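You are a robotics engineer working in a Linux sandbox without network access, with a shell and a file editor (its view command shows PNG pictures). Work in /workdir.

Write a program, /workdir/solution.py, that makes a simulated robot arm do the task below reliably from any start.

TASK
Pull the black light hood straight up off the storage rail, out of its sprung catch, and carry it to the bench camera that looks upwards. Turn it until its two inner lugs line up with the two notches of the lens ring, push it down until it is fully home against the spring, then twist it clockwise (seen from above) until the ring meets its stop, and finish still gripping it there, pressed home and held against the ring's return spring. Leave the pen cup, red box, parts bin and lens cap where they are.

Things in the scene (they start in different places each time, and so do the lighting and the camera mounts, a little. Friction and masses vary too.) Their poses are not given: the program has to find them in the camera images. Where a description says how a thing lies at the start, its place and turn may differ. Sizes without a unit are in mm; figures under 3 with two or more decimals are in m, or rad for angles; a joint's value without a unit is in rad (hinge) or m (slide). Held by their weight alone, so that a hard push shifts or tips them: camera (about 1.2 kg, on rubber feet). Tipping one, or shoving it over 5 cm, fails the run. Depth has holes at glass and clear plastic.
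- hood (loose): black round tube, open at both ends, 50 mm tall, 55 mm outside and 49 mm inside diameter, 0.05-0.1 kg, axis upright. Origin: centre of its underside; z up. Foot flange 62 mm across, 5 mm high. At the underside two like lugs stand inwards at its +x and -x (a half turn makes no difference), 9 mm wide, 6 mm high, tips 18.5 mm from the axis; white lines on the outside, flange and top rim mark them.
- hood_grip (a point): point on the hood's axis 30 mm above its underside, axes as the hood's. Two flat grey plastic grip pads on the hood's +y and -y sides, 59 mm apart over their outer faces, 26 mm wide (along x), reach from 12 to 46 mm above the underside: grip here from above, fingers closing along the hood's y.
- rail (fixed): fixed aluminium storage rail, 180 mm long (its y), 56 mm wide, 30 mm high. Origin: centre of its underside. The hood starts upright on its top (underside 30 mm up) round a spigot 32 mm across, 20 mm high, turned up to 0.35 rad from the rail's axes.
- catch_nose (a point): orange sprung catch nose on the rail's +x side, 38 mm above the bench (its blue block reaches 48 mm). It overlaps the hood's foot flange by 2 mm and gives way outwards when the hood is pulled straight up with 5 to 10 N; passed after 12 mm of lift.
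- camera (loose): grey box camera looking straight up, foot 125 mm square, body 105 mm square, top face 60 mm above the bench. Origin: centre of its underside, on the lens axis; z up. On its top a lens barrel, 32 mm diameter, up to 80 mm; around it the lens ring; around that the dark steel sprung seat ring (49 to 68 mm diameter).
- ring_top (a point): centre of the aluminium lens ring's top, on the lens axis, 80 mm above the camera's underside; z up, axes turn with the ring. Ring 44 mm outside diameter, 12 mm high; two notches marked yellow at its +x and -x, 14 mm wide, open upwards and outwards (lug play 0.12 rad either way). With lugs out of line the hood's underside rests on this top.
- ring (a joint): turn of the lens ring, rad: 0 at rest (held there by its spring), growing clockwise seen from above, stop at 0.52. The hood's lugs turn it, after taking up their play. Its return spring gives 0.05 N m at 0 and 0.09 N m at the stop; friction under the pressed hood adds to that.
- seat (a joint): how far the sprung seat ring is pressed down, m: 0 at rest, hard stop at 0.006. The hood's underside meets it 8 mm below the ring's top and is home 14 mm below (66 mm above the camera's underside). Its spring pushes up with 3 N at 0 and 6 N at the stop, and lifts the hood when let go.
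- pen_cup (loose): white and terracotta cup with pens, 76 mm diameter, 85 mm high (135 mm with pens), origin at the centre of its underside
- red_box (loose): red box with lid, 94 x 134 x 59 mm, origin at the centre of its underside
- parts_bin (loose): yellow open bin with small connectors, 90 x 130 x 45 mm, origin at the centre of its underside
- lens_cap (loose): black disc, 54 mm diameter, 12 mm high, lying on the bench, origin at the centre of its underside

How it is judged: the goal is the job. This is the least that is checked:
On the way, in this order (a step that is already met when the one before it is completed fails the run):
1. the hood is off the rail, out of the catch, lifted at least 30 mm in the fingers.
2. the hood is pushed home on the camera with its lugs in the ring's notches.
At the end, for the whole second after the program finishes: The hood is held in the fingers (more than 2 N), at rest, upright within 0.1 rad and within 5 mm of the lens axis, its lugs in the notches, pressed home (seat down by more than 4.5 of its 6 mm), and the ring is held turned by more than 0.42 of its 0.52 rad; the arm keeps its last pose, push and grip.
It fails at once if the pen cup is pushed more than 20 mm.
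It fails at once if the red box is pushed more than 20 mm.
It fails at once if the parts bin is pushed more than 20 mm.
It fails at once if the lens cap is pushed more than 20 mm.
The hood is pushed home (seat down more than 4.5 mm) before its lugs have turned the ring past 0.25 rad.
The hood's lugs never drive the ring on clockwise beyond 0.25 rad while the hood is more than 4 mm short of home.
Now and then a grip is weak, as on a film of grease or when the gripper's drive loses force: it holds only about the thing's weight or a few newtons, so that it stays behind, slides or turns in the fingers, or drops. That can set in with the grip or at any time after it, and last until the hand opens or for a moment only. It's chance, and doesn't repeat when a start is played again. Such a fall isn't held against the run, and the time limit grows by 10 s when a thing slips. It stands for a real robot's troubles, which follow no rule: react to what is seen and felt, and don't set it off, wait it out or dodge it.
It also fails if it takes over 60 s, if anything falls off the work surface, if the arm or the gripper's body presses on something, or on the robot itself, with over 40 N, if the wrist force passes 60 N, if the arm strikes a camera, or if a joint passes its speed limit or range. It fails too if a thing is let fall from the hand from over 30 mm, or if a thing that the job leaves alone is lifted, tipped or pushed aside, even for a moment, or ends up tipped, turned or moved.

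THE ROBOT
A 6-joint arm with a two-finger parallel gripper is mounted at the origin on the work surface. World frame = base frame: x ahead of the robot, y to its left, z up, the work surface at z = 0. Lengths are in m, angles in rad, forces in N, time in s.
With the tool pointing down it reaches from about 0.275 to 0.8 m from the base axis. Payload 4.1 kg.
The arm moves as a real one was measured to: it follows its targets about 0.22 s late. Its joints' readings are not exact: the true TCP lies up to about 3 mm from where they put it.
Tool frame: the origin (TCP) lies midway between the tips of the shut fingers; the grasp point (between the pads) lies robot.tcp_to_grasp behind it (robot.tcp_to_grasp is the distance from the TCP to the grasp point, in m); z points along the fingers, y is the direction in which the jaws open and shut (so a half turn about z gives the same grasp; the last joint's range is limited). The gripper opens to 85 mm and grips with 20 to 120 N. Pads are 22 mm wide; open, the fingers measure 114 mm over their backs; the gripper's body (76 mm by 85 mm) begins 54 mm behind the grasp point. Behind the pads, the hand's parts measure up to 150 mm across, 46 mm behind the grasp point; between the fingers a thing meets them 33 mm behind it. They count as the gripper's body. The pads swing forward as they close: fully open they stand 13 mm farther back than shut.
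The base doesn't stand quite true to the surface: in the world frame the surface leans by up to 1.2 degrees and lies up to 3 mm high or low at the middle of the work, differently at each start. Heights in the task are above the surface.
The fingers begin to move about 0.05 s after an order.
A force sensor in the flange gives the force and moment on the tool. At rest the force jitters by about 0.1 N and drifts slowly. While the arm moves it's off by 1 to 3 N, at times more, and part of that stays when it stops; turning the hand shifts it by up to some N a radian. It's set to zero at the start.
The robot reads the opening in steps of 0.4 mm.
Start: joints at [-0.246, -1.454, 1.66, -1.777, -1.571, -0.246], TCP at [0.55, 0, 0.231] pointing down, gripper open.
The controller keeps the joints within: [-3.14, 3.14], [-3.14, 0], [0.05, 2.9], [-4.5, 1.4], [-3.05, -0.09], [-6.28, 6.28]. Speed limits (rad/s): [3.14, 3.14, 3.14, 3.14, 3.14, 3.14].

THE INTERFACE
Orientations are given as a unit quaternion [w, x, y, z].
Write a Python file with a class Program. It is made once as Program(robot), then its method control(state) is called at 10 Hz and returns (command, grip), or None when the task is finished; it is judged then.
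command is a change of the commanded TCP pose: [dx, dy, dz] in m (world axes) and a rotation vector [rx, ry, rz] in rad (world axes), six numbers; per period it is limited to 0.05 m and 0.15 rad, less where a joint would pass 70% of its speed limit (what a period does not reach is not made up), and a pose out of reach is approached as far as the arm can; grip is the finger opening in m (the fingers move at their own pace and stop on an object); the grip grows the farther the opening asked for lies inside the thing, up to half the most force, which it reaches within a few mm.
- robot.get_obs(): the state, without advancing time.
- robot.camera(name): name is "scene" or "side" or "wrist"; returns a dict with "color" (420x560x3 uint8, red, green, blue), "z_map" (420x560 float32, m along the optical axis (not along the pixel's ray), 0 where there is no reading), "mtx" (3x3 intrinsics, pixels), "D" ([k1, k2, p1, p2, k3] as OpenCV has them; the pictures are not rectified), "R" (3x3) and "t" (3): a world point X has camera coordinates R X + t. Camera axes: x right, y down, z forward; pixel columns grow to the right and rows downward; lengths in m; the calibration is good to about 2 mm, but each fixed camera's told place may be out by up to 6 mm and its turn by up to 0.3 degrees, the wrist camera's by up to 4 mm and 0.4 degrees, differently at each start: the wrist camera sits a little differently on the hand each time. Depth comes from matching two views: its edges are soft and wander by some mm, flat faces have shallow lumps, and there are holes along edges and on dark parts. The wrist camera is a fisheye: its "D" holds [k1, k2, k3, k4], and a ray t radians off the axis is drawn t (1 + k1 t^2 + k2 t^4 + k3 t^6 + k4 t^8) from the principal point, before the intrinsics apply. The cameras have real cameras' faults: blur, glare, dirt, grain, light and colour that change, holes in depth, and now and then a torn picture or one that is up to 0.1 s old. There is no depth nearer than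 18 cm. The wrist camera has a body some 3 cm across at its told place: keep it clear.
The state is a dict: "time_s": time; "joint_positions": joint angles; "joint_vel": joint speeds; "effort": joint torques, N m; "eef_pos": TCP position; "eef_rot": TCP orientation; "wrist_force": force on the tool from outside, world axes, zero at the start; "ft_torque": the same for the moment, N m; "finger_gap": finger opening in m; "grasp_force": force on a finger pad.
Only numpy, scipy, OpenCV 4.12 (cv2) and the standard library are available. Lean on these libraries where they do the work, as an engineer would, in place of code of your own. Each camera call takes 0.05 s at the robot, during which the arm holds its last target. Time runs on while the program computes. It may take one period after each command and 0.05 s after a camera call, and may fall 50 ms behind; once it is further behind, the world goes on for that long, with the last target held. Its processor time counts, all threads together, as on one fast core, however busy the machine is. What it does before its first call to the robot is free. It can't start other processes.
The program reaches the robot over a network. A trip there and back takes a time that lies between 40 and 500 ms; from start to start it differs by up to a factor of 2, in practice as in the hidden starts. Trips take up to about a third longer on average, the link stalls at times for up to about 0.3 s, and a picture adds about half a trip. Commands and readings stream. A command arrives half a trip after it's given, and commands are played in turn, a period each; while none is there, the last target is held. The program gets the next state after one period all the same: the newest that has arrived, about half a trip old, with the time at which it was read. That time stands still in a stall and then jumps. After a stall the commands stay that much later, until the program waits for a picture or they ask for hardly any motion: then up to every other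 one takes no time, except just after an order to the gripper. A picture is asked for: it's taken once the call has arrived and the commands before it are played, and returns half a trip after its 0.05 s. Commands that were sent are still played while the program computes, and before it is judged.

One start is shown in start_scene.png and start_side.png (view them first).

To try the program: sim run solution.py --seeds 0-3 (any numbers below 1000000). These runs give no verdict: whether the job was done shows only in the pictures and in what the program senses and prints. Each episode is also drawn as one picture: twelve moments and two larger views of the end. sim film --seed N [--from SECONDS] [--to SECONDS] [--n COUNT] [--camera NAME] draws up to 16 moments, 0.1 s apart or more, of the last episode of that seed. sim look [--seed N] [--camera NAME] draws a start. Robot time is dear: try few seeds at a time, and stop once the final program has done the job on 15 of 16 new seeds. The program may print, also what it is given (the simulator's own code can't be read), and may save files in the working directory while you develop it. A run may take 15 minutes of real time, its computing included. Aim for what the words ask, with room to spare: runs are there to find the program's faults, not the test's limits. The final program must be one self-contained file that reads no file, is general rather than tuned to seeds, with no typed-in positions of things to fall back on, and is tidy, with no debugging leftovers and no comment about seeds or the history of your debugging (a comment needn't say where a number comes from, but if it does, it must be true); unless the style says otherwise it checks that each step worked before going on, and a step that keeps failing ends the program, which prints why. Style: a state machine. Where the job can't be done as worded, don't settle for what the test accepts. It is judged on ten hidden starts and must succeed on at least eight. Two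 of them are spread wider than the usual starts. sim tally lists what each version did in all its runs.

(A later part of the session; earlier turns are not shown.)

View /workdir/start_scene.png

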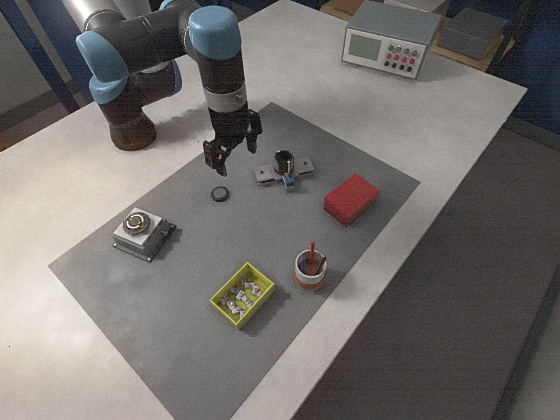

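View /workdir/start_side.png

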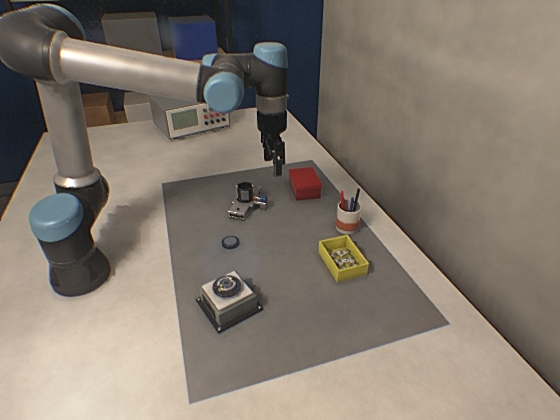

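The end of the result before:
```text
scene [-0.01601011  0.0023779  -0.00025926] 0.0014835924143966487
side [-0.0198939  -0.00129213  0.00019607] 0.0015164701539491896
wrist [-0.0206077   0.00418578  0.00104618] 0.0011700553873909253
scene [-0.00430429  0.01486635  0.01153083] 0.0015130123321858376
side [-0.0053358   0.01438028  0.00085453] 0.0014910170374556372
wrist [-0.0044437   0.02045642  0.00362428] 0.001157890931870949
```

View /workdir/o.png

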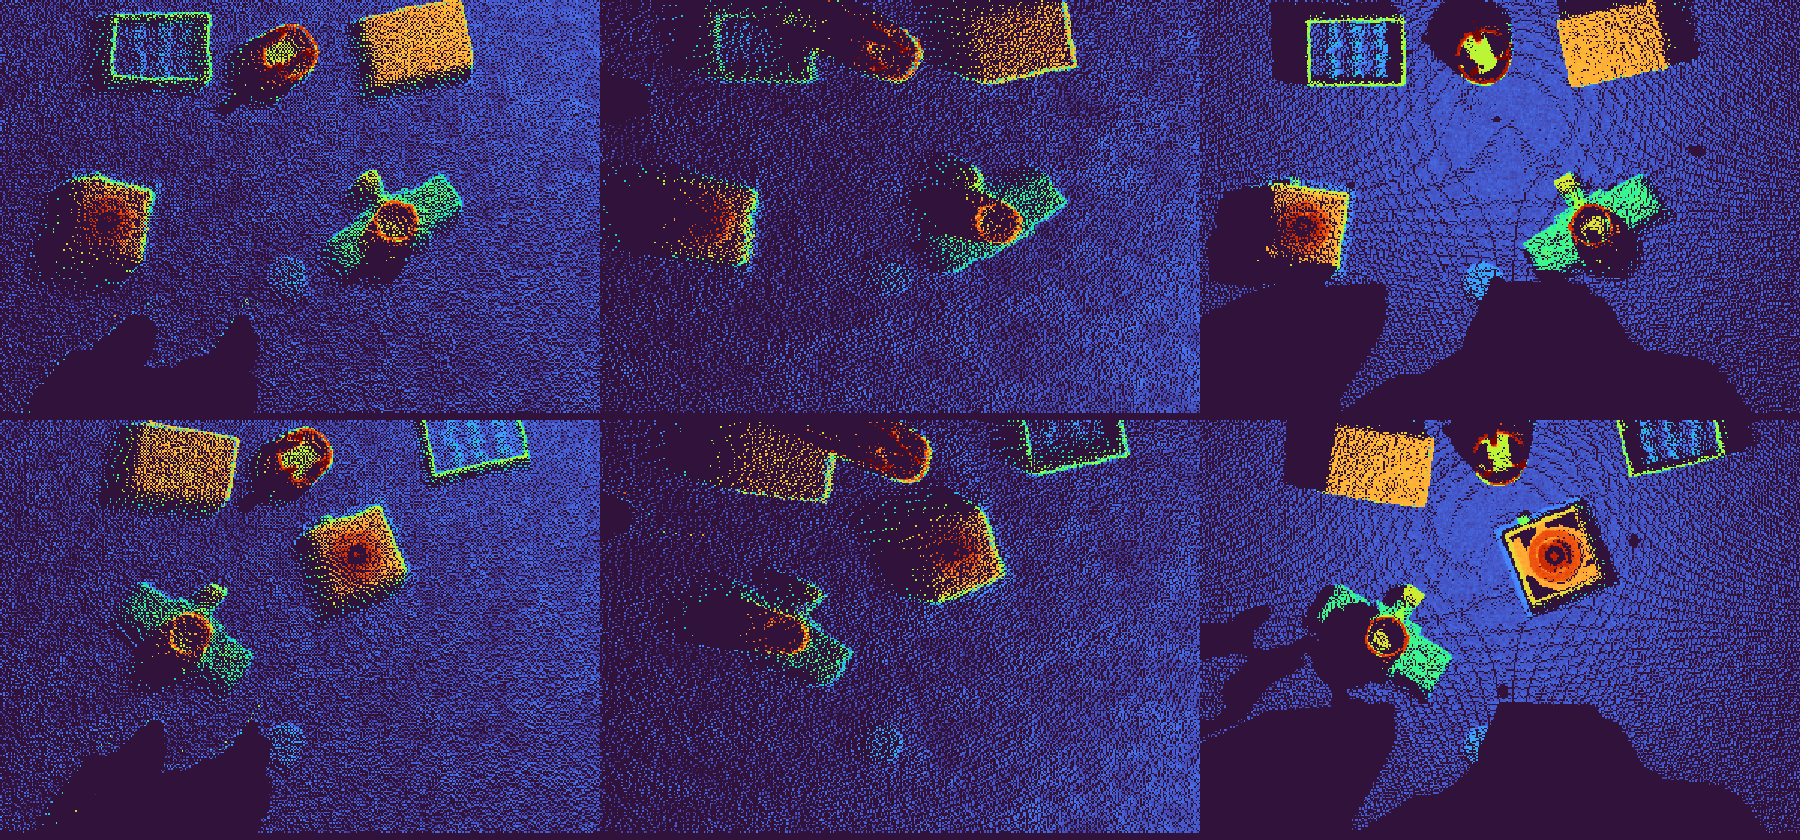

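```bash
cd /workdir; cat > base.py <<'E'
import cv2
import numpy as np
from scipy import ndimage
from scipy.spatial.transform import Rotation as Rot
cv2.setNumThreads(1)
CELL=.004
AREA=(0.15,0.90,-0.55,0.55)
def cloud(c,fish,step=2):
    v,u=np.mgrid[0:420:step,0:560:step]; p=np.stack([u,v],-1).reshape(-1,1,2).astype(float)
    n=(cv2.fisheye.undistortPoints if fish else cv2.undistortPoints)(p,c['mtx'],np.array(c['D'])).reshape(-1,2)
    z=c['z_map'][::step,::step].ravel(); ok=(z>0)&(np.abs(n).max(1)<2)
    X=(np.c_[n,np.ones(len(n))]*z[:,None]-c['t'])@c['R']
    return X[ok],c['color'][::step,::step].reshape(-1,3)[ok]
def plane(X):
    X=X[(X[:,0]>.25)&(X[:,0]<.8)&(abs(X[:,1])<.4)&(abs(X[:,2])<.03)]
    A=np.c_[X[:,:2],np.ones(len(X))];k=np.ones(len(X),bool)
    for t in(.01,.005,.003,.003):
        p=np.linalg.lstsq(A[k],X[k,2],rcond=None)[0];k=abs(X[:,2]-A@p)<t
    return p
def hmap(d):
    sh=(int((AREA[1]-AREA[0])/CELL),int((AREA[3]-AREA[2])/CELL));H=np.full(sh,-1.,'f4');red=np.zeros(sh,'f4');ps=[]
    for n in('scene','side','wrist'):
        X,C=cloud(d[n],n=='wrist',1);p=plane(X);ps.append(p);h=X[:,2]-X[:,:2]@p[:2]-p[2]
        i=((X[:,0]-AREA[0])/CELL).astype(int);j=((X[:,1]-AREA[2])/CELL).astype(int)
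        k=(i>=0)&(i<sh[0])&(j>=0)&(j<sh[1])&(h<.15)&(h>-.01)
        np.maximum.at(H,(i[k],j[k]),h[k])
    return H,ps
def tmpl(kind,a):
    g=np.arange(-27,28)*CELL;X,Y=np.meshgrid(g,g,indexing='ij');x=X*np.cos(a)+Y*np.sin(a);y=-X*np.sin(a)+Y*np.cos(a);r=np.hypot(x,y)
    T=np.zeros_like(x);W=np.zeros_like(x)
    if kind=='cam':
        m=np.maximum(abs(x),abs(y));T[m<.054]=.06;T[r<.034]=.072;T[r<.022]=.08;W[(m<.05)|((m>.068)&(m<.08))]=1;W[r<.034]=3
    else:
        T[(abs(x)<.03)&(abs(y)<.09)]=.03;W[(abs(x)<.045)&(abs(y)<.10)]=1
        k=(x>.03)&(x<.07)&(abs(y)<.012);T[k]=.045;W[k]=1
        T[r<.032]=.08;W[r<.032]=3;W[r<.022]=0
    return T.astype('f4'),W.astype('f4')
def find(H,kind):
    V=(H>-.5).astype('f4');Hc=np.clip(H,0,.1)*V;best=(9,)
    cc=lambda a,b:cv2.matchTemplate(a,b,cv2.TM_CCORR)
    for a in np.arange(0,np.pi/2 if kind=='cam' else 2*np.pi,np.pi/16):
        T,W=tmpl(kind,a);n=cc(V,W)
        e=(cc(Hc*Hc,W)-2*cc(Hc,W*T)+cc(V,W*T*T)+(W.sum()-n)*.02**2)/W.sum()
        i,j=np.unravel_index(e.argmin(),e.shape)
        if e[i,j]<best[0]:best=(e[i,j],AREA[0]+(i+27.5)*CELL,AREA[2]+(j+27.5)*CELL,a)
    return best[0]**.5,np.array(best[1:3]),best[3]
def down(yaw): return Rot.from_euler('z',yaw)*Rot.from_euler('x',np.pi)
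def quat(q): return Rot.from_quat([*q[1:],q[0]])
class Base:
    def __init__(s,robot):
        s.r=robot;s.g=None;s.grip=.085
    def control(s,st):
        s.st=st
        if s.g is None:
            s.p=st['eef_pos'].copy();s.R=quat(st['eef_rot']);s.g=s.run()
        c=next(s.g,None)
        return None if c is None else (c,s.grip)
    def move(s,p,R,v=.3,w=1.):
        dp=np.array(p)-s.p;dr=(R*s.R.inv()).as_rotvec()
        n=max(3,int(np.ceil(15*max(np.linalg.norm(dp)/v,np.linalg.norm(dr)/w))))
        u=np.linspace(0,1,n+1)
        for f in np.diff(u*u*(3-2*u)): yield np.r_[dp*f,dr*f]
        s.p=np.array(p);s.R=R
    def wait(s,n):
        for _ in range(n): yield np.zeros(6)
E
cat > t.py <<'E'
from base import *
import pickle,glob,time
for f in sorted(glob.glob('data/p*.pkl')):
    d=pickle.load(open(f,'rb'));t=time.time();H,ps=hmap(d);print(time.time()-t,find(H,'cam'),find(H,'rail'),time.time()-t)
E
python3 t.py
cat base.py > probe2.py; cat >> probe2.py <<'E'
import pickle,time
class Program(Base):
    def run(s):
        d={n:s.r.camera(n) for n in ('scene','side','wrist')};d['st']=s.st
        H,ps=hmap(d);c=find(H,'cam');r=find(H,'rail');print(c,r,ps)
        d['c']=c;d['r']=r;d['ps']=ps;d['v']=[];log=[]
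        ry=(r[2]+np.pi/2)%np.pi-np.pi/2
        for k,xy,views in(('cam',c[1],[(0,.07,.14),(0,.07,.11),(0,0,.11),(1.2,.05,.11),(-1.2,.05,.11)]),('hood',r[1],[(ry,.07,.14),(ry,.07,.11),(ry,.03,.11),(ry,0,.11),(ry-np.sign(ry)*1.2,.05,.11)])):
            for yaw,off,z in views:
                yield from s.move([xy[0]-off*np.cos(yaw),xy[1]-off*np.sin(yaw),z+.005],down(yaw))
                for i in range(8):
                    yield np.zeros(6)
                    if z==.14:print(round(s.st['time_s'],2),(1e3*(s.st['eef_pos']-s.p)).round(2),s.st['wrist_force'].round(1))
                im=s.r.camera('wrist');d['v'].append((k,im,s.r.get_obs(),s.p))
        pickle.dump(d,open('data/q%d.pkl'%(time.time()*1000),'wb'))
E
sim run probe2.py --seeds 0-2
```

```text
0.18587636947631836 (np.float32(0.008337655), array([0.504, 0.256]), np.float64(0.0)) (np.float32(0.014508747), array([ 0.504, -0.128]), np.float64(0.5890486225480862)) 0.2778339385986328
0.14613723754882812 (np.float32(0.0054815197), array([ 0.62 , -0.072]), np.float64(0.39269908169872414)) (np.float32(0.014349431), array([0.512, 0.152]), np.float64(5.6941366846315)) 0.22634530067443848
seed 0: ran (24.01 s, 0.22 s of it while the program computed)
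  peaks (forces smoothed over 0.04 s; joint_speed as a share of its limit): {'wrist_N': 1.04, 'joint_speed': 0.33}
  printed:
    (np.float32(0.0054815197), array([ 0.62 , -0.072]), np.float64(0.39269908169872414)) (np.float32(0.014349431), array([0.512, 0.152]), np.float64(5.6941366846315)) [array([-0.00443825,  0.01489869,  0.01374027]), array([-0.00555168,  0.0143158 ,  0.0035901 ]), array([-0.00454255,  0.02048814,  0.00589065])]
    1.64 [ 0.94 30.6  36.8 ] [1.  0.3 1.4]
    1.75 [ 0.7  16.24 19.43] [ 0.1  1.  -1.7]
    1.84 [0.36 8.13 9.66] [-0.6 -0.  -0.9]
    1.95 [0.2  3.28 3.91] [ 0.8  0.8 -0.7]
    2.04 [0.06 1.48 1.73] [-0.   1.  -0.9]
    2.15 [0.04 0.58 0.68] [-0.5  1.1 -1.4]
    2.25 [0.03 0.26 0.29] [-0.8  1.1 -0.9]
    2.35 [0.02 0.08 0.11] [-0.6  0.8 -0.6]
    14.62 [ 17.57 -24.23  -3.28] [ 4.9 -3.4 -0.5]
    14.72 [ 10.02 -13.58  -1.77] [ 4.6 -2.8  0.1]
    14.82 [ 4.72 -6.31 -0.8 ] [ 4.5 -2.4  0.2]
    14.92 [ 2.06 -2.71 -0.34] [ 5.3 -3.3 -0.8]
    15.03 [ 0.84 -1.06 -0.11] [ 4.7 -2.6 -0.3]
    15.12 [ 0.35 -0.43 -0.05] [ 4.2 -2.6  0.2]
    15.22 [ 0.15 -0.2  -0.03] [ 4.6 -3.   0.1]
    15.32 [ 0.08 -0.07  0.01] [ 4.6 -3.   0.1]
seed 1: ran (26.33 s, 0.22 s of it while the program computed)
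  peaks (forces smoothed over 0.04 s; joint_speed as a share of its limit): {'wrist_N': 1.05, 'joint_speed': 0.49}
  printed:
    (np.float32(0.008337655), array([0.504, 0.256]), np.float64(0.0)) (np.float32(0.014508747), array([ 0.504, -0.128]), np.float64(0.5890486225480862)) [array([-0.01605037,  0.00231745,  0.00774499]), array([-0.01991799, -0.00134392,  0.01014247]), array([-0.02072858,  0.00412135,  0.01139791])]
    2.58 [ 11.88 -24.51   8.36] [ 0.2  1.8 -0.5]
    2.67 [  6.72 -13.71   4.7 ] [-0.1  0.5  0.5]
    2.76 [ 3.35 -6.85  2.34] [-0.1  0.3  0.4]
    2.88 [ 1.26 -2.6   0.87] [ 0.3  0.7 -0. ]
    2.97 [ 0.56 -1.16  0.39] [-0.4  0.3  0.2]
    3.07 [ 0.23 -0.47  0.19] [-0.2  0.2  0.6]
    3.17 [ 0.11 -0.19  0.08] [-0.1  0.3  0.3]
    3.27 [ 0.03 -0.07  0.04] [0.2 0.4 0.2]
    16.93 [ 1.77 17.   -1.07] [2.9 3.3 0.3]
    17.03 [ 0.9   8.52 -0.54] [3.3 3.3 0.5]
    17.13 [ 0.44  3.91 -0.24] [1.9 4.4 0.4]
    17.23 [ 0.19  1.69 -0.13] [ 2.6  4.3 -0. ]
    17.33 [ 0.09  0.72 -0.04] [ 2.3  3.8 -0.7]
    17.43 [ 0.04  0.28 -0.  ] [ 2.7  4.  -0.1]
    17.53 [ 0.01  0.14 -0.01] [ 3.   3.9 -0.3]
    17.63 [ 0.01  0.05 -0.  ] [ 2.9  4.1 -0.3]
seed 2: ran (24.14 s, 0.21 s of it while the program computed)
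  peaks (forces smoothed over 0.04 s; joint_speed as a share of its limit): {'wrist_N': 1.05, 'joint_speed': 0.33}
  printed:
    (np.float32(0.0053334567), array([ 0.528, -0.108]), np.float64(0.7853981633974483)) (np.float32(0.015598497), array([0.5 , 0.18]), np.float64(5.6941366846315)) [array([ 0.00407564,  0.01936493, -0.00206989]), array([ 0.00830984,  0.01641907, -0.00275679]), array([ 0.00078878,  0.01438806, -0.00056134])]
    1.85 [19.89 21.68 17.98] [ 0.1 -0.4 -1. ]
    1.93 [11.74 12.63 10.53] [-1.2 -0.3 -0.6]
    2.05 [4.77 5.05 4.24] [ 0.2 -1.7 -0.3]
    2.14 [2.21 2.3  1.96] [-0.2 -0.7 -0.1]
    2.25 [0.87 0.89 0.78] [-1.  -0.1  0.4]
    2.34 [0.4  0.39 0.36] [-0.5  0.2  0.8]
    2.45 [0.16 0.12 0.16] [0.1 0.  0.6]
    2.55 [0.07 0.04 0.07] [0. 0. 0.]
    14.82 [  6.72 -24.55  -2.57] [-1.7 -1.7 -0.3]
    14.9 [  3.96 -14.22  -1.49] [-1.  -1.1 -0.4]
    15.02 [ 1.62 -5.68 -0.57] [-1.9 -1.8  0.1]
    15.12 [ 0.71 -2.45 -0.24] [-2.1 -1.3  0. ]
    15.22 [ 0.3  -1.01 -0.09] [-1.3 -1.5 -0.2]
    15.32 [ 0.13 -0.43 -0.03] [-1.1 -1.4  0.1]
    15.41 [ 0.06 -0.19  0.  ] [-0.5 -1.6  0.3]
    15.52 [ 0.04 -0.09  0.01] [-0.8 -1.6  0.6]
seed 0 drawn, picture: /workdir/pics/film_5_0.png
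seed 1 drawn, picture: /workdir/pics/film_5_1.png
seed 2 drawn, picture: /workdir/pics/film_5_2.png
3 run
```

```bash
cd /workdir; cat > v3.py <<'E'
import pickle,glob,cv2,numpy as np
def proj(c,X):
    return cv2.fisheye.projectPoints((np.array(X,float).reshape(-1,3)@c['R'].T+c['t'])[None],np.zeros(3),np.zeros(3),c['mtx'],np.array(c['D']))[0][0]
fs=sorted(glob.glob('data/q*.pkl'))
for kind in('cam','hood'):
  rows=[]
  for f in fs:
    d=pickle.load(open(f,'rb'));row=[]
    for k,im,st,p in d['v']:
        if k!=kind: continue
        xy=d['c' if k=='cam' else 'r'][1];uv=proj(im,[*xy,.075])[0]
        row.append(cv2.resize(cv2.getRectSubPix(im['color'],(128,128),tuple(uv)),None,fx=3,fy=3,interpolation=cv2.INTER_CUBIC)[...,::-1])
    rows.append(np.hstack(row))
  cv2.imwrite(kind+'.png',np.vstack(rows))
E
python3 v3.py
```

View /workdir/cam.png

View /workdir/hood.png

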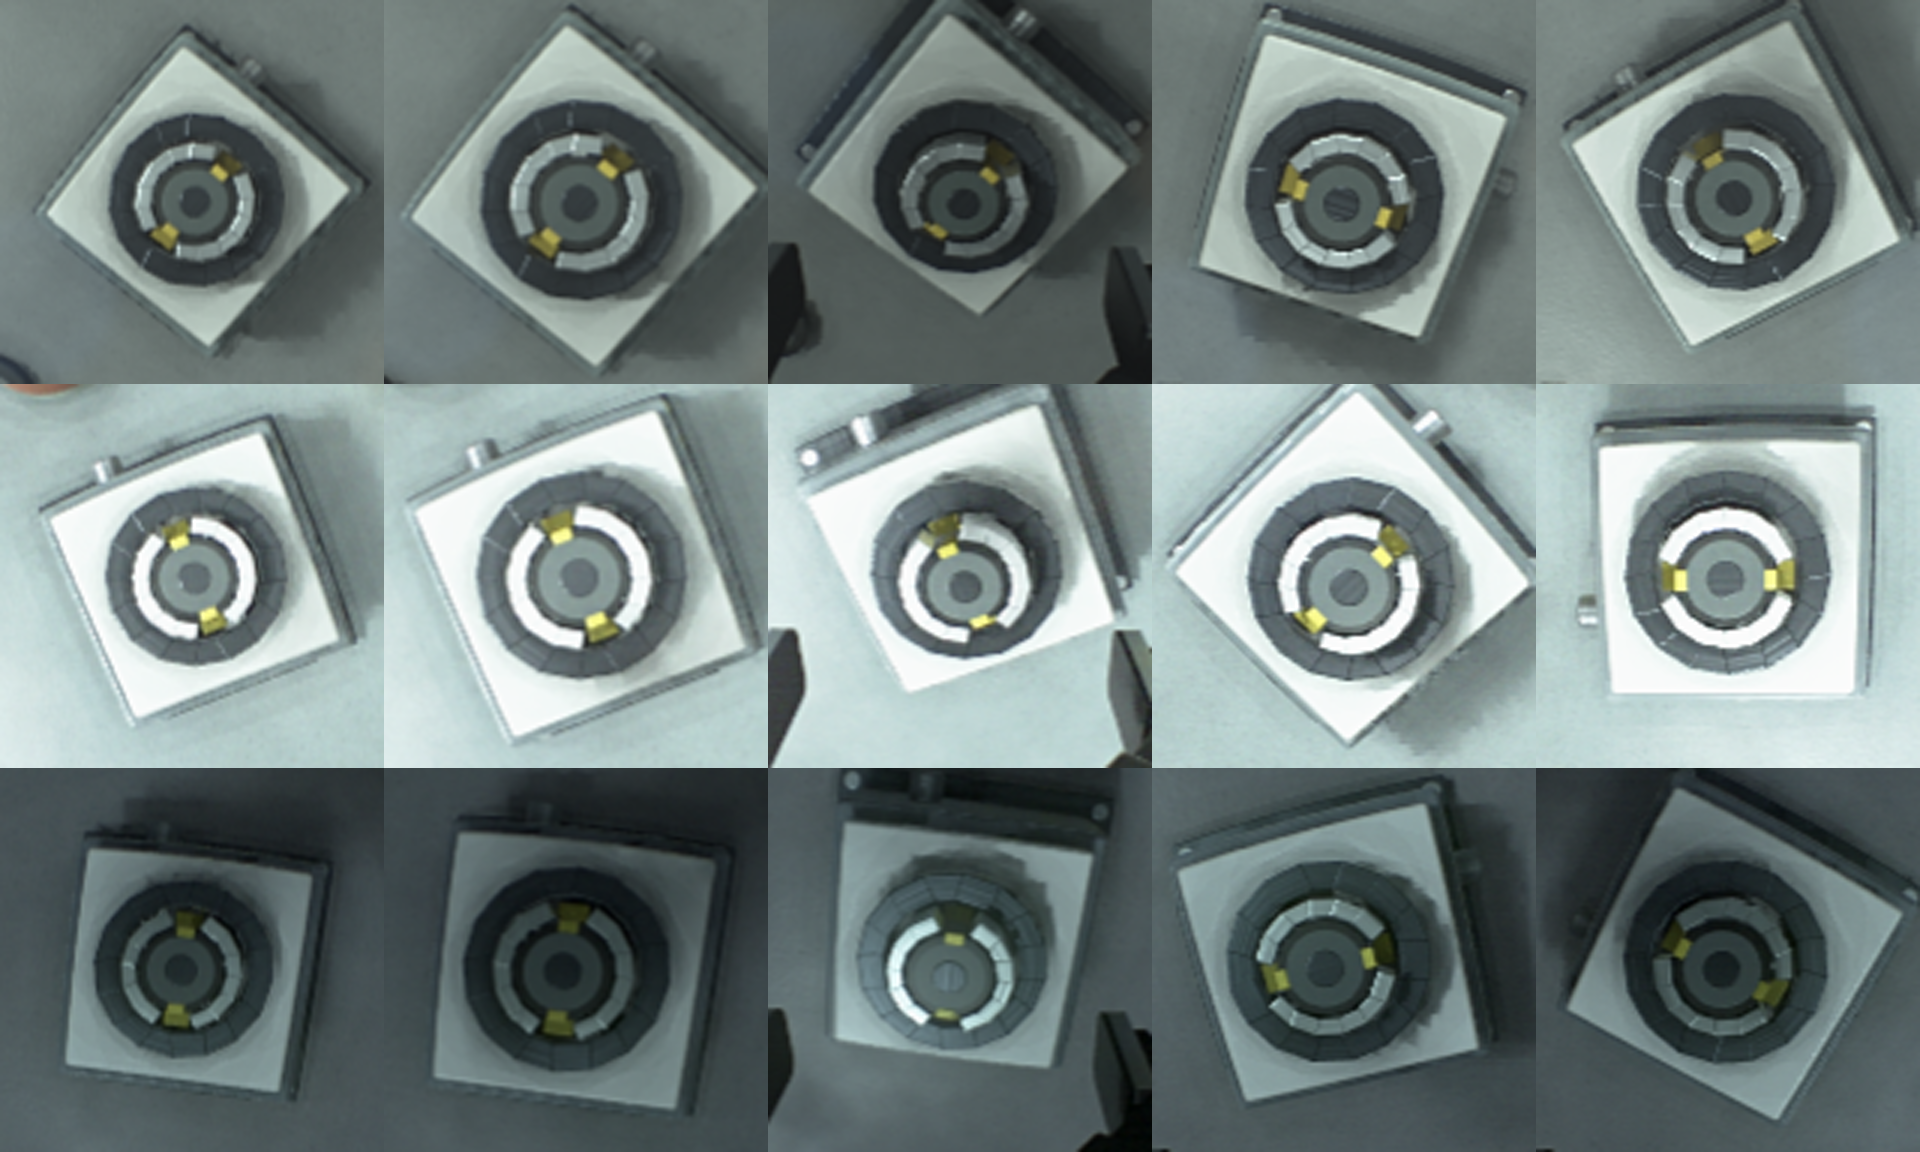

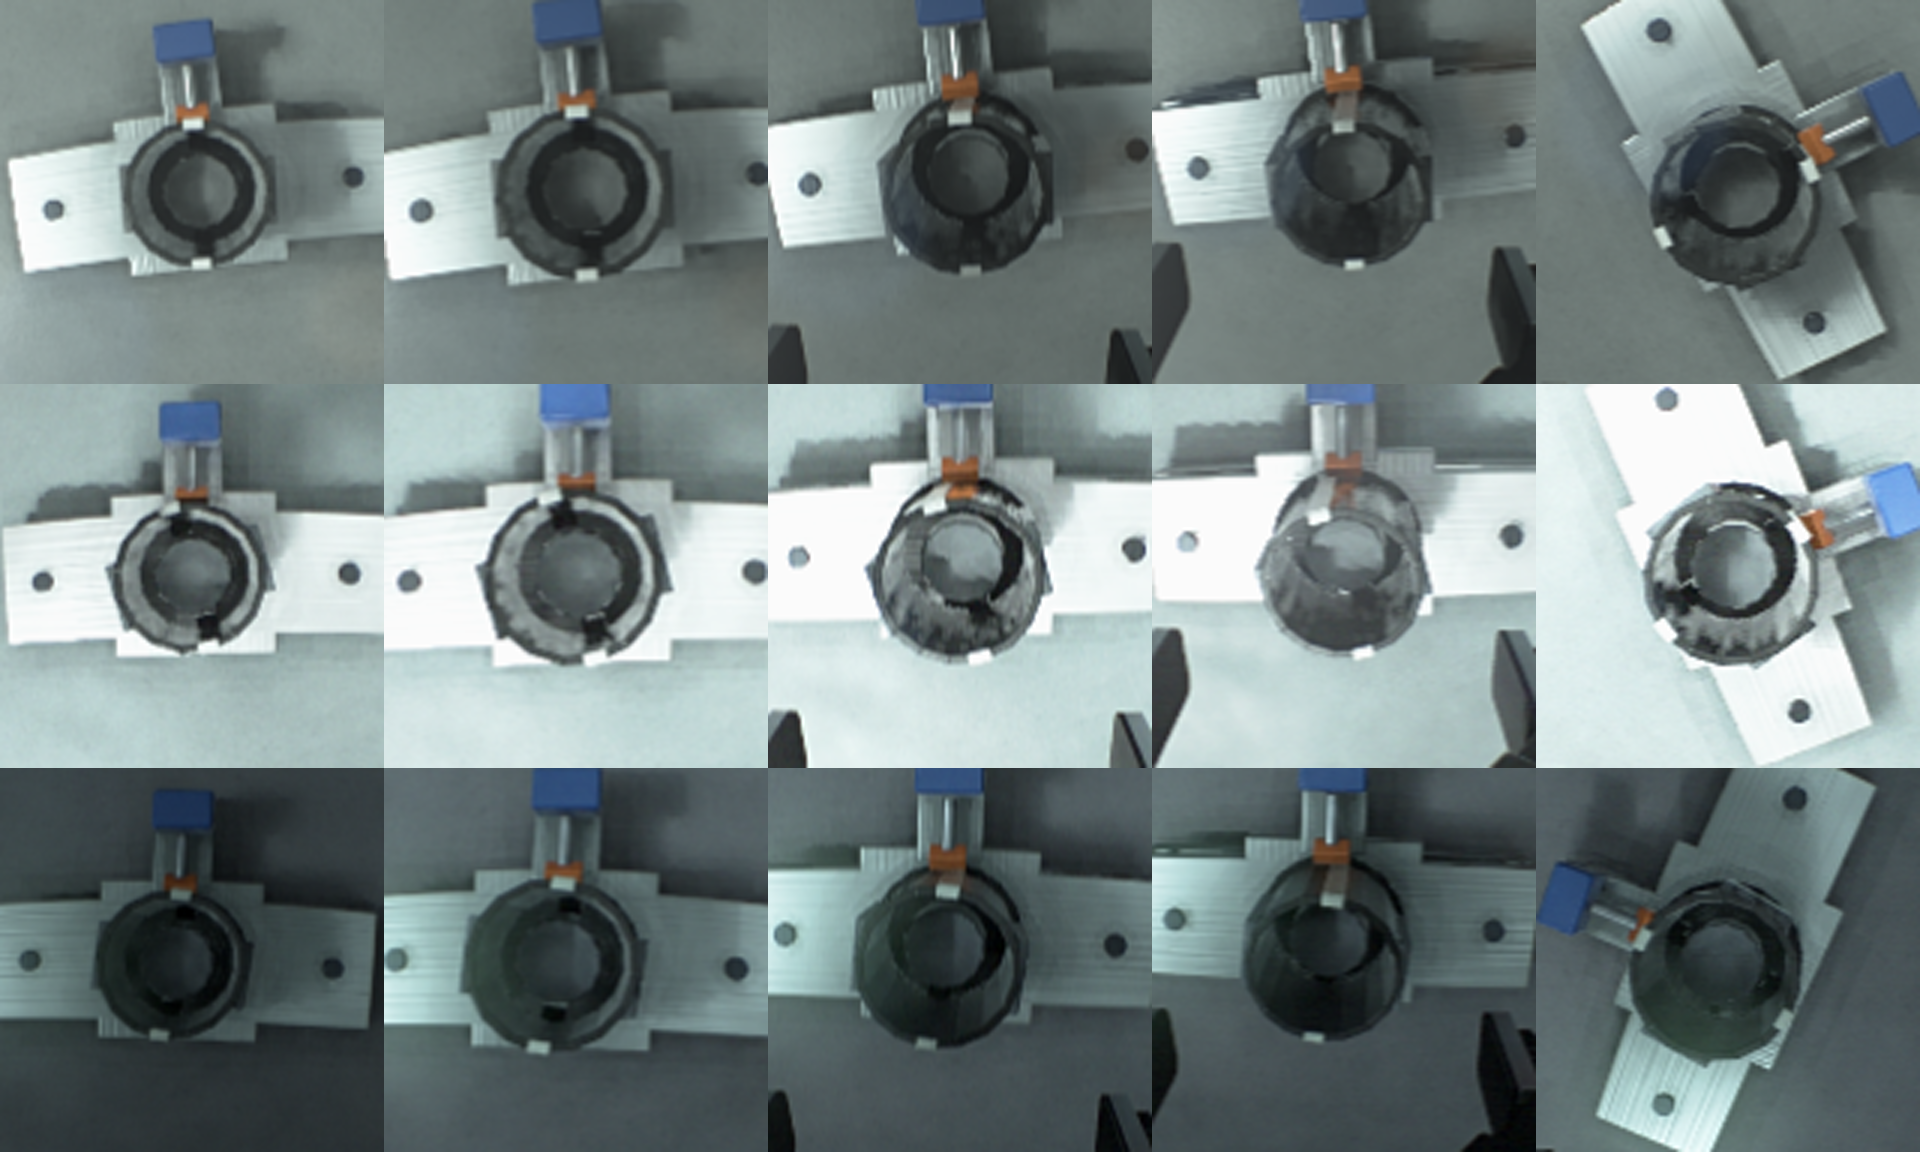

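```bash
cd /workdir; cat > fine.py <<'E'
import cv2, numpy as np
from scipy import ndimage, optimize
PX=.0005
def project(c,X):
    X=np.asarray(X,float)
    uv=cv2.fisheye.projectPoints((X.reshape(-1,3)@c['R'].T+c['t'])[None],np.zeros(3),np.zeros(3),c['mtx'],np.array(c['D']))[0]
    return uv.reshape(X.shape[:-1]+(2,))
def sample(c,X):
    return cv2.remap(c['color'].astype('f4'),project(c,X).astype('f4'),None,cv2.INTER_CUBIC).clip(0)
def patch(c,ctr,half):
    g=np.arange(-half,half+1)*PX;x,y=np.meshgrid(g,g,indexing='ij')
    return sample(c,ctr+np.stack([x,y,0*x],-1))
def polar(c,ctr,rs,an):
    r,a=np.meshgrid(rs,an);return sample(c,ctr+np.stack([r*np.cos(a),r*np.sin(a),0*r],-1))
def lg(im): return np.log(im.mean(-1)+10)
def dark_disc(c,ctr,rad,reach=.015):
    n=int(rad/PX)+3;m=int(reach/PX)
    L=cv2.GaussianBlur(lg(patch(c,ctr,n+m)),(0,0),1.2);gx,gy=np.gradient(L);s=np.hypot(gx,gy)+.04
    g=np.arange(-n,n+1)*PX;x,y=np.meshgrid(g,g,indexing='ij');r=np.hypot(x,y)+1e-9;w=np.exp(-.5*((r-rad)/.0007)**2);w/=w.sum()
    S=sum(cv2.matchTemplate((a/s).astype('f4'),(w*b/r).astype('f4'),cv2.TM_CCORR) for a,b in((gx,x),(gy,y)))
    i,j=np.unravel_index(S.argmax(),S.shape)
    return ctr+[(i-m)*PX,(j-m)*PX,0],S.max()
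def edge_circle(c,ctr,rad,an):
    rs=rad+np.arange(-.0025,.00251,.0001)
    G=ndimage.gaussian_filter1d(polar(c,ctr,rs,an).mean(-1),4,axis=1,order=1,mode='nearest')
    e=rs[G.argmax(1)]-rad
    A=np.c_[np.cos(an),np.sin(an),np.ones(len(an))]
    f=optimize.least_squares(lambda p:A@p-e,np.zeros(3),loss='cauchy',f_scale=.0003,x_scale=1e-3)
    return ctr+[*f.x[:2],0],rad+f.x[2],np.mean(abs(f.fun)<.0006)
AN=np.radians(np.arange(360))
def ring(c,ctr):
    ctr,s=dark_disc(c,ctr,.034)
    ctr,r,q=edge_circle(c,ctr,.034,AN[::3])
    P=polar(c,ctr+[0,0,.004],np.arange(.013,.022,.0005),AN)
    Y=(np.minimum(P[...,0],P[...,1])-P[...,2])/(P.mean(-1)+20);Y=(Y-np.median(Y)-.1).clip(0).mean(1)
    z=(Y*np.exp(2j*AN)).sum()
    return ctr,np.angle(z)/2,r,s,q,abs(z)/Y.sum(),Y.max()
def hood(c,ctr):
    ctr,s=dark_disc(c,ctr,.0275)
    L=lg(polar(c,ctr,np.arange(.0248,.0266,.0004),AN)).mean(1)
    M=ndimage.gaussian_filter1d(L,3,mode='wrap')-ndimage.median_filter(L,45,mode='wrap')
    B=ndimage.maximum_filter1d(M,5,mode='wrap');B=np.minimum(B[:180],B[180:]);k=ndimage.gaussian_filter1d(B,2,mode='wrap').argmax()
    an=AN[k]+np.radians([a+b for a in(-50,10,130,190) for b in range(0,41,2)])
    ctr,r,q=edge_circle(c,ctr,.0275,an)
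    ms=[]
    for a in(AN[k],AN[k]+np.pi):
        an=a+np.radians(np.arange(-16,16.1,.5));L=polar(c,ctr,np.arange(.0248,.0266,.0004),an).mean((1,2));w=(L-(L.max()+np.percentile(L,25))/2).clip(0);ms.append(w@an/w.sum())
    return ctr,(np.mean(ms)-np.pi/2+np.pi/2)%np.pi-np.pi/2,r,s,q,B[k],ms[1]-ms[0]-np.pi
E
cat > t.py <<'E'
from fine import *
import pickle,glob,time
np.set_printoptions(precision=3,suppress=True,linewidth=150)
for f in sorted(glob.glob('data/q*.pkl')):
    d=pickle.load(open(f,'rb'))
    for k,im,st,p in d['v']:
        xy=d['c' if k=='cam' else 'r'][1];z=np.median([[*xy,1]@q for q in d['ps']]);t=time.time()
        o=ring(im,np.r_[xy,z+.072]) if k=='cam' else hood(im,np.r_[xy,z+.08])
        print(k,o[0]*1e3,np.array([o[1],o[2]*1e3,*o[3:],time.time()-t]))
    print()
E
python3 t.py
```

```text
cam [ 524.445 -109.224   70.301] [-0.715 33.884  0.72   0.975  0.961  0.43   0.027]
cam [ 524.508 -109.286   70.301] [-0.708 33.845  0.713  0.967  0.96   0.409  0.015]
cam [ 525.519 -109.437   70.301] [-0.701 34.123  0.715  0.8    0.946  0.283  0.016]
cam [ 526.42  -111.004   70.301] [-0.713 33.908  0.713  0.958  0.958  0.453  0.013]
cam [ 525.304 -107.221   70.301] [-0.696 33.844  0.725  0.942  0.956  0.407  0.014]
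hood [498.346 177.994  83.454] [-0.536 27.163  0.51   0.964  1.044  0.028  0.012]
hood [498.511 178.096  83.454] [-0.53  27.064  0.504  0.988  1.101  0.022  0.012]
hood [499.238 177.658  83.454] [-0.53  27.179  0.446  0.81   0.967  0.014  0.011]
hood [499.635 177.38   83.454] [-0.529 27.218  0.492  0.929  1.056  0.037  0.011]
hood [499.489 176.124  83.454] [-0.53  27.075  0.408  0.94   1.129  0.018  0.011]

cam [619.693 -73.17   73.599] [ 0.372 34.431  0.648  0.958  0.962  0.394  0.02 ]
cam [619.713 -73.408  73.599] [ 0.377 34.462  0.619  0.917  0.961  0.375  0.013]
cam [619.297 -73.745  73.599] [ 0.373 34.556  0.638  0.883  0.95   0.348  0.013]
cam [621.109 -75.146  73.599] [ 0.372 34.522  0.586  0.933  0.961  0.37   0.013]
cam [620.326 -71.92   73.599] [ 0.374 34.461  0.631  0.925  0.961  0.404  0.014]
hood [512.159 152.336  86.679] [-0.337 27.157  0.573  0.857  0.957 -0.013  0.011]
hood [512.217 152.031  86.679] [-0.32  27.12   0.586  0.857  0.922  0.026  0.011]
hood [512.484 151.547  86.679] [-0.322 27.306  0.495  0.774  0.558  0.016  0.011]
hood [512.928 149.491  86.679] [-0.307 26.89   0.411  0.607  0.164  0.121  0.012]
hood [516.003 149.03   86.679] [ 0.429 27.513  0.495  0.536  0.177  0.083  0.011]

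cam [500.198 259.846  72.249] [-0.138 34.47   0.653  0.975  0.956  0.451  0.022]
cam [500.295 259.837  72.249] [-0.139 34.484  0.686  0.992  0.956  0.462  0.013]
cam [508.166 256.395  72.249] [ 0.008 34.695  0.292  0.45   0.872  0.054  0.013]
cam [506.139 253.414  72.249] [ 0.169 33.693  0.467  0.475  0.888  0.174  0.015]
cam [504.392 258.512  72.249] [-0.132 34.547  0.677  0.983  0.953  0.463  0.014]
hood [ 498.901 -122.593   80.276] [ 0.429 28.137  0.463  0.917  0.691 -0.056  0.012]
hood [ 498.788 -122.685   80.276] [ 0.434 28.17   0.472  0.94   0.608 -0.041  0.011]
hood [ 498.29  -122.881   80.276] [ 0.425 28.195  0.445  0.869  0.772 -0.011  0.011]
hood [ 497.91  -123.392   80.276] [ 0.441 28.194  0.505  0.786  0.926 -0.009  0.011]
hood [ 502.456 -121.942   80.276] [ 0.423 28.034  0.38   0.75   0.59  -0.075  0.01 ]
```

```bash
cd /workdir; cat > t2.py <<'E'
from fine import *
import pickle,glob,time
f=sorted(glob.glob('data/q*.pkl'))[2]
d=pickle.load(open(f,'rb'));row=[]
for k,im,st,p in d['v'][:5]:
    xy=d['c'][1];z=np.median([[*xy,1]@q for q in d['ps']]);c=np.r_[xy,z+.072]
    P=patch(im,c,100);P=(P/P.max()*255).astype('u1');o,s=dark_disc(im,c,.034);print(o,s,st['eef_pos']-p)
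    e=(o-c)/PX+100;cv2.circle(P,(int(e[1]),int(e[0])),68,(255,0,0));row.append(cv2.resize(P[...,::-1],None,fx=2,fy=2))
cv2.imwrite('o.png',np.hstack(row))
E
python3 t2.py
```

View /workdir/o.png

```text
[0.5        0.26       0.07224887] 0.6531242 [ 1.53459932e-05 -9.74896721e-06  1.54753933e-05]
[0.5005     0.26       0.07224887] 0.6855655 [1.94621507e-05 6.83639658e-06 2.75071671e-05]
[0.5075     0.2565     0.07224887] 0.29229096 [-4.47037539e-06 -1.96833938e-06  2.72308528e-05]
[0.5055     0.254      0.07224887] 0.4668121 [-4.52941448e-06  3.10909502e-06  3.30300265e-06]
[0.5045     0.2585     0.07224887] 0.6766237 [-1.22825244e-05 -1.21562856e-07  2.12109693e-06]
```

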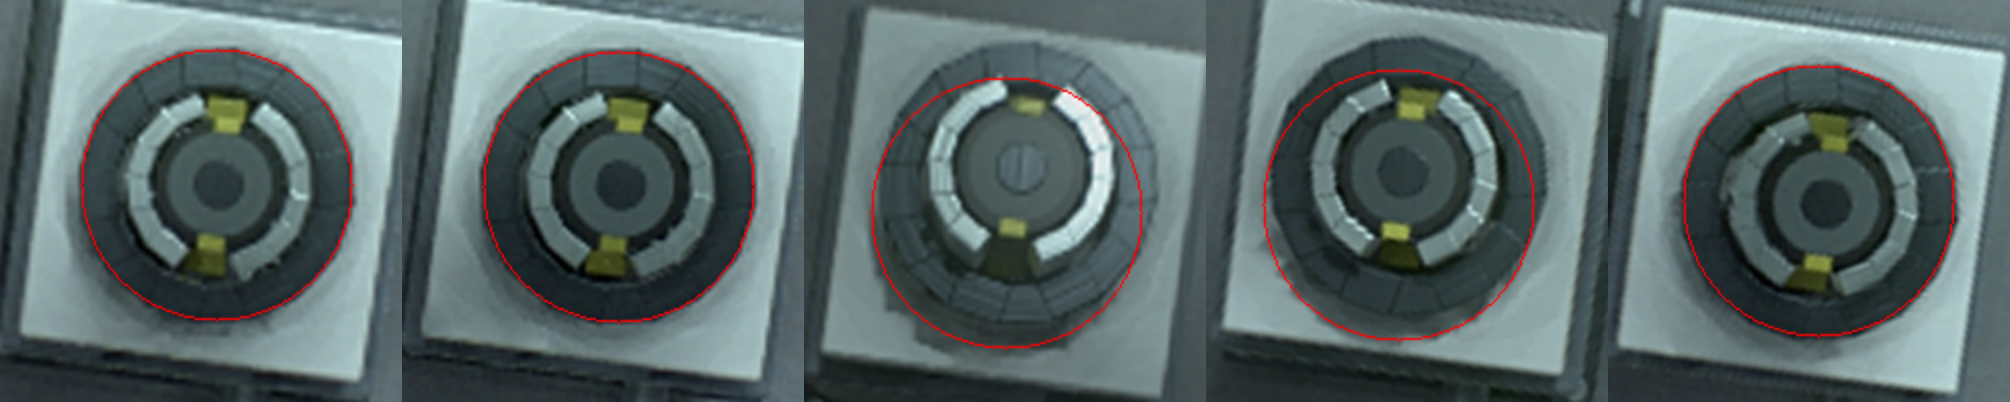

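```bash
cd /workdir; cat > t2.py <<'E'
from fine import *
import pickle,glob,time
f=sorted(glob.glob('data/q*.pkl'))[2]
d=pickle.load(open(f,'rb'));row=[]
for k,c,st,p in d['v'][:5]:
    xy=d['c'][1];z=np.median([[*xy,1]@q for q in d['ps']]);ctr=np.r_[xy,z+.072];rad=.034;reach=.015
    n=int(rad/PX)+3;m=int(reach/PX)
    L=cv2.GaussianBlur(lg(patch(c,ctr,n+m)),(0,0),1.2);gx,gy=np.gradient(L);s=np.hypot(gx,gy)+.04
    g=np.arange(-n,n+1)*PX;x,y=np.meshgrid(g,g,indexing='ij');r=np.hypot(x,y)+1e-9;w=np.exp(-.5*((r-rad)/.0007)**2);w/=w.sum()
    S=sum(cv2.matchTemplate((a/s).astype('f4'),(w*b/r).astype('f4'),cv2.TM_CCORR) for a,b in((gx,x),(gy,y)))
    print(S.max(),np.unravel_index(S.argmax(),S.shape),S.shape)
    row.append(np.vstack([cv2.resize(np.clip(a*255,0,255).astype('u1'),(400,400)) for a in(S,np.hypot(gx,gy)/s)]))
cv2.imwrite('o.png',np.hstack(row))
E
python3 t2.py
```

View /workdir/o.png

```text
0.6531242 (np.int64(22), np.int64(38)) (61, 61)
0.6855655 (np.int64(23), np.int64(38)) (61, 61)
0.29229096 (np.int64(37), np.int64(31)) (61, 61)
0.4668121 (np.int64(33), np.int64(26)) (61, 61)
0.6766237 (np.int64(31), np.int64(35)) (61, 61)
```

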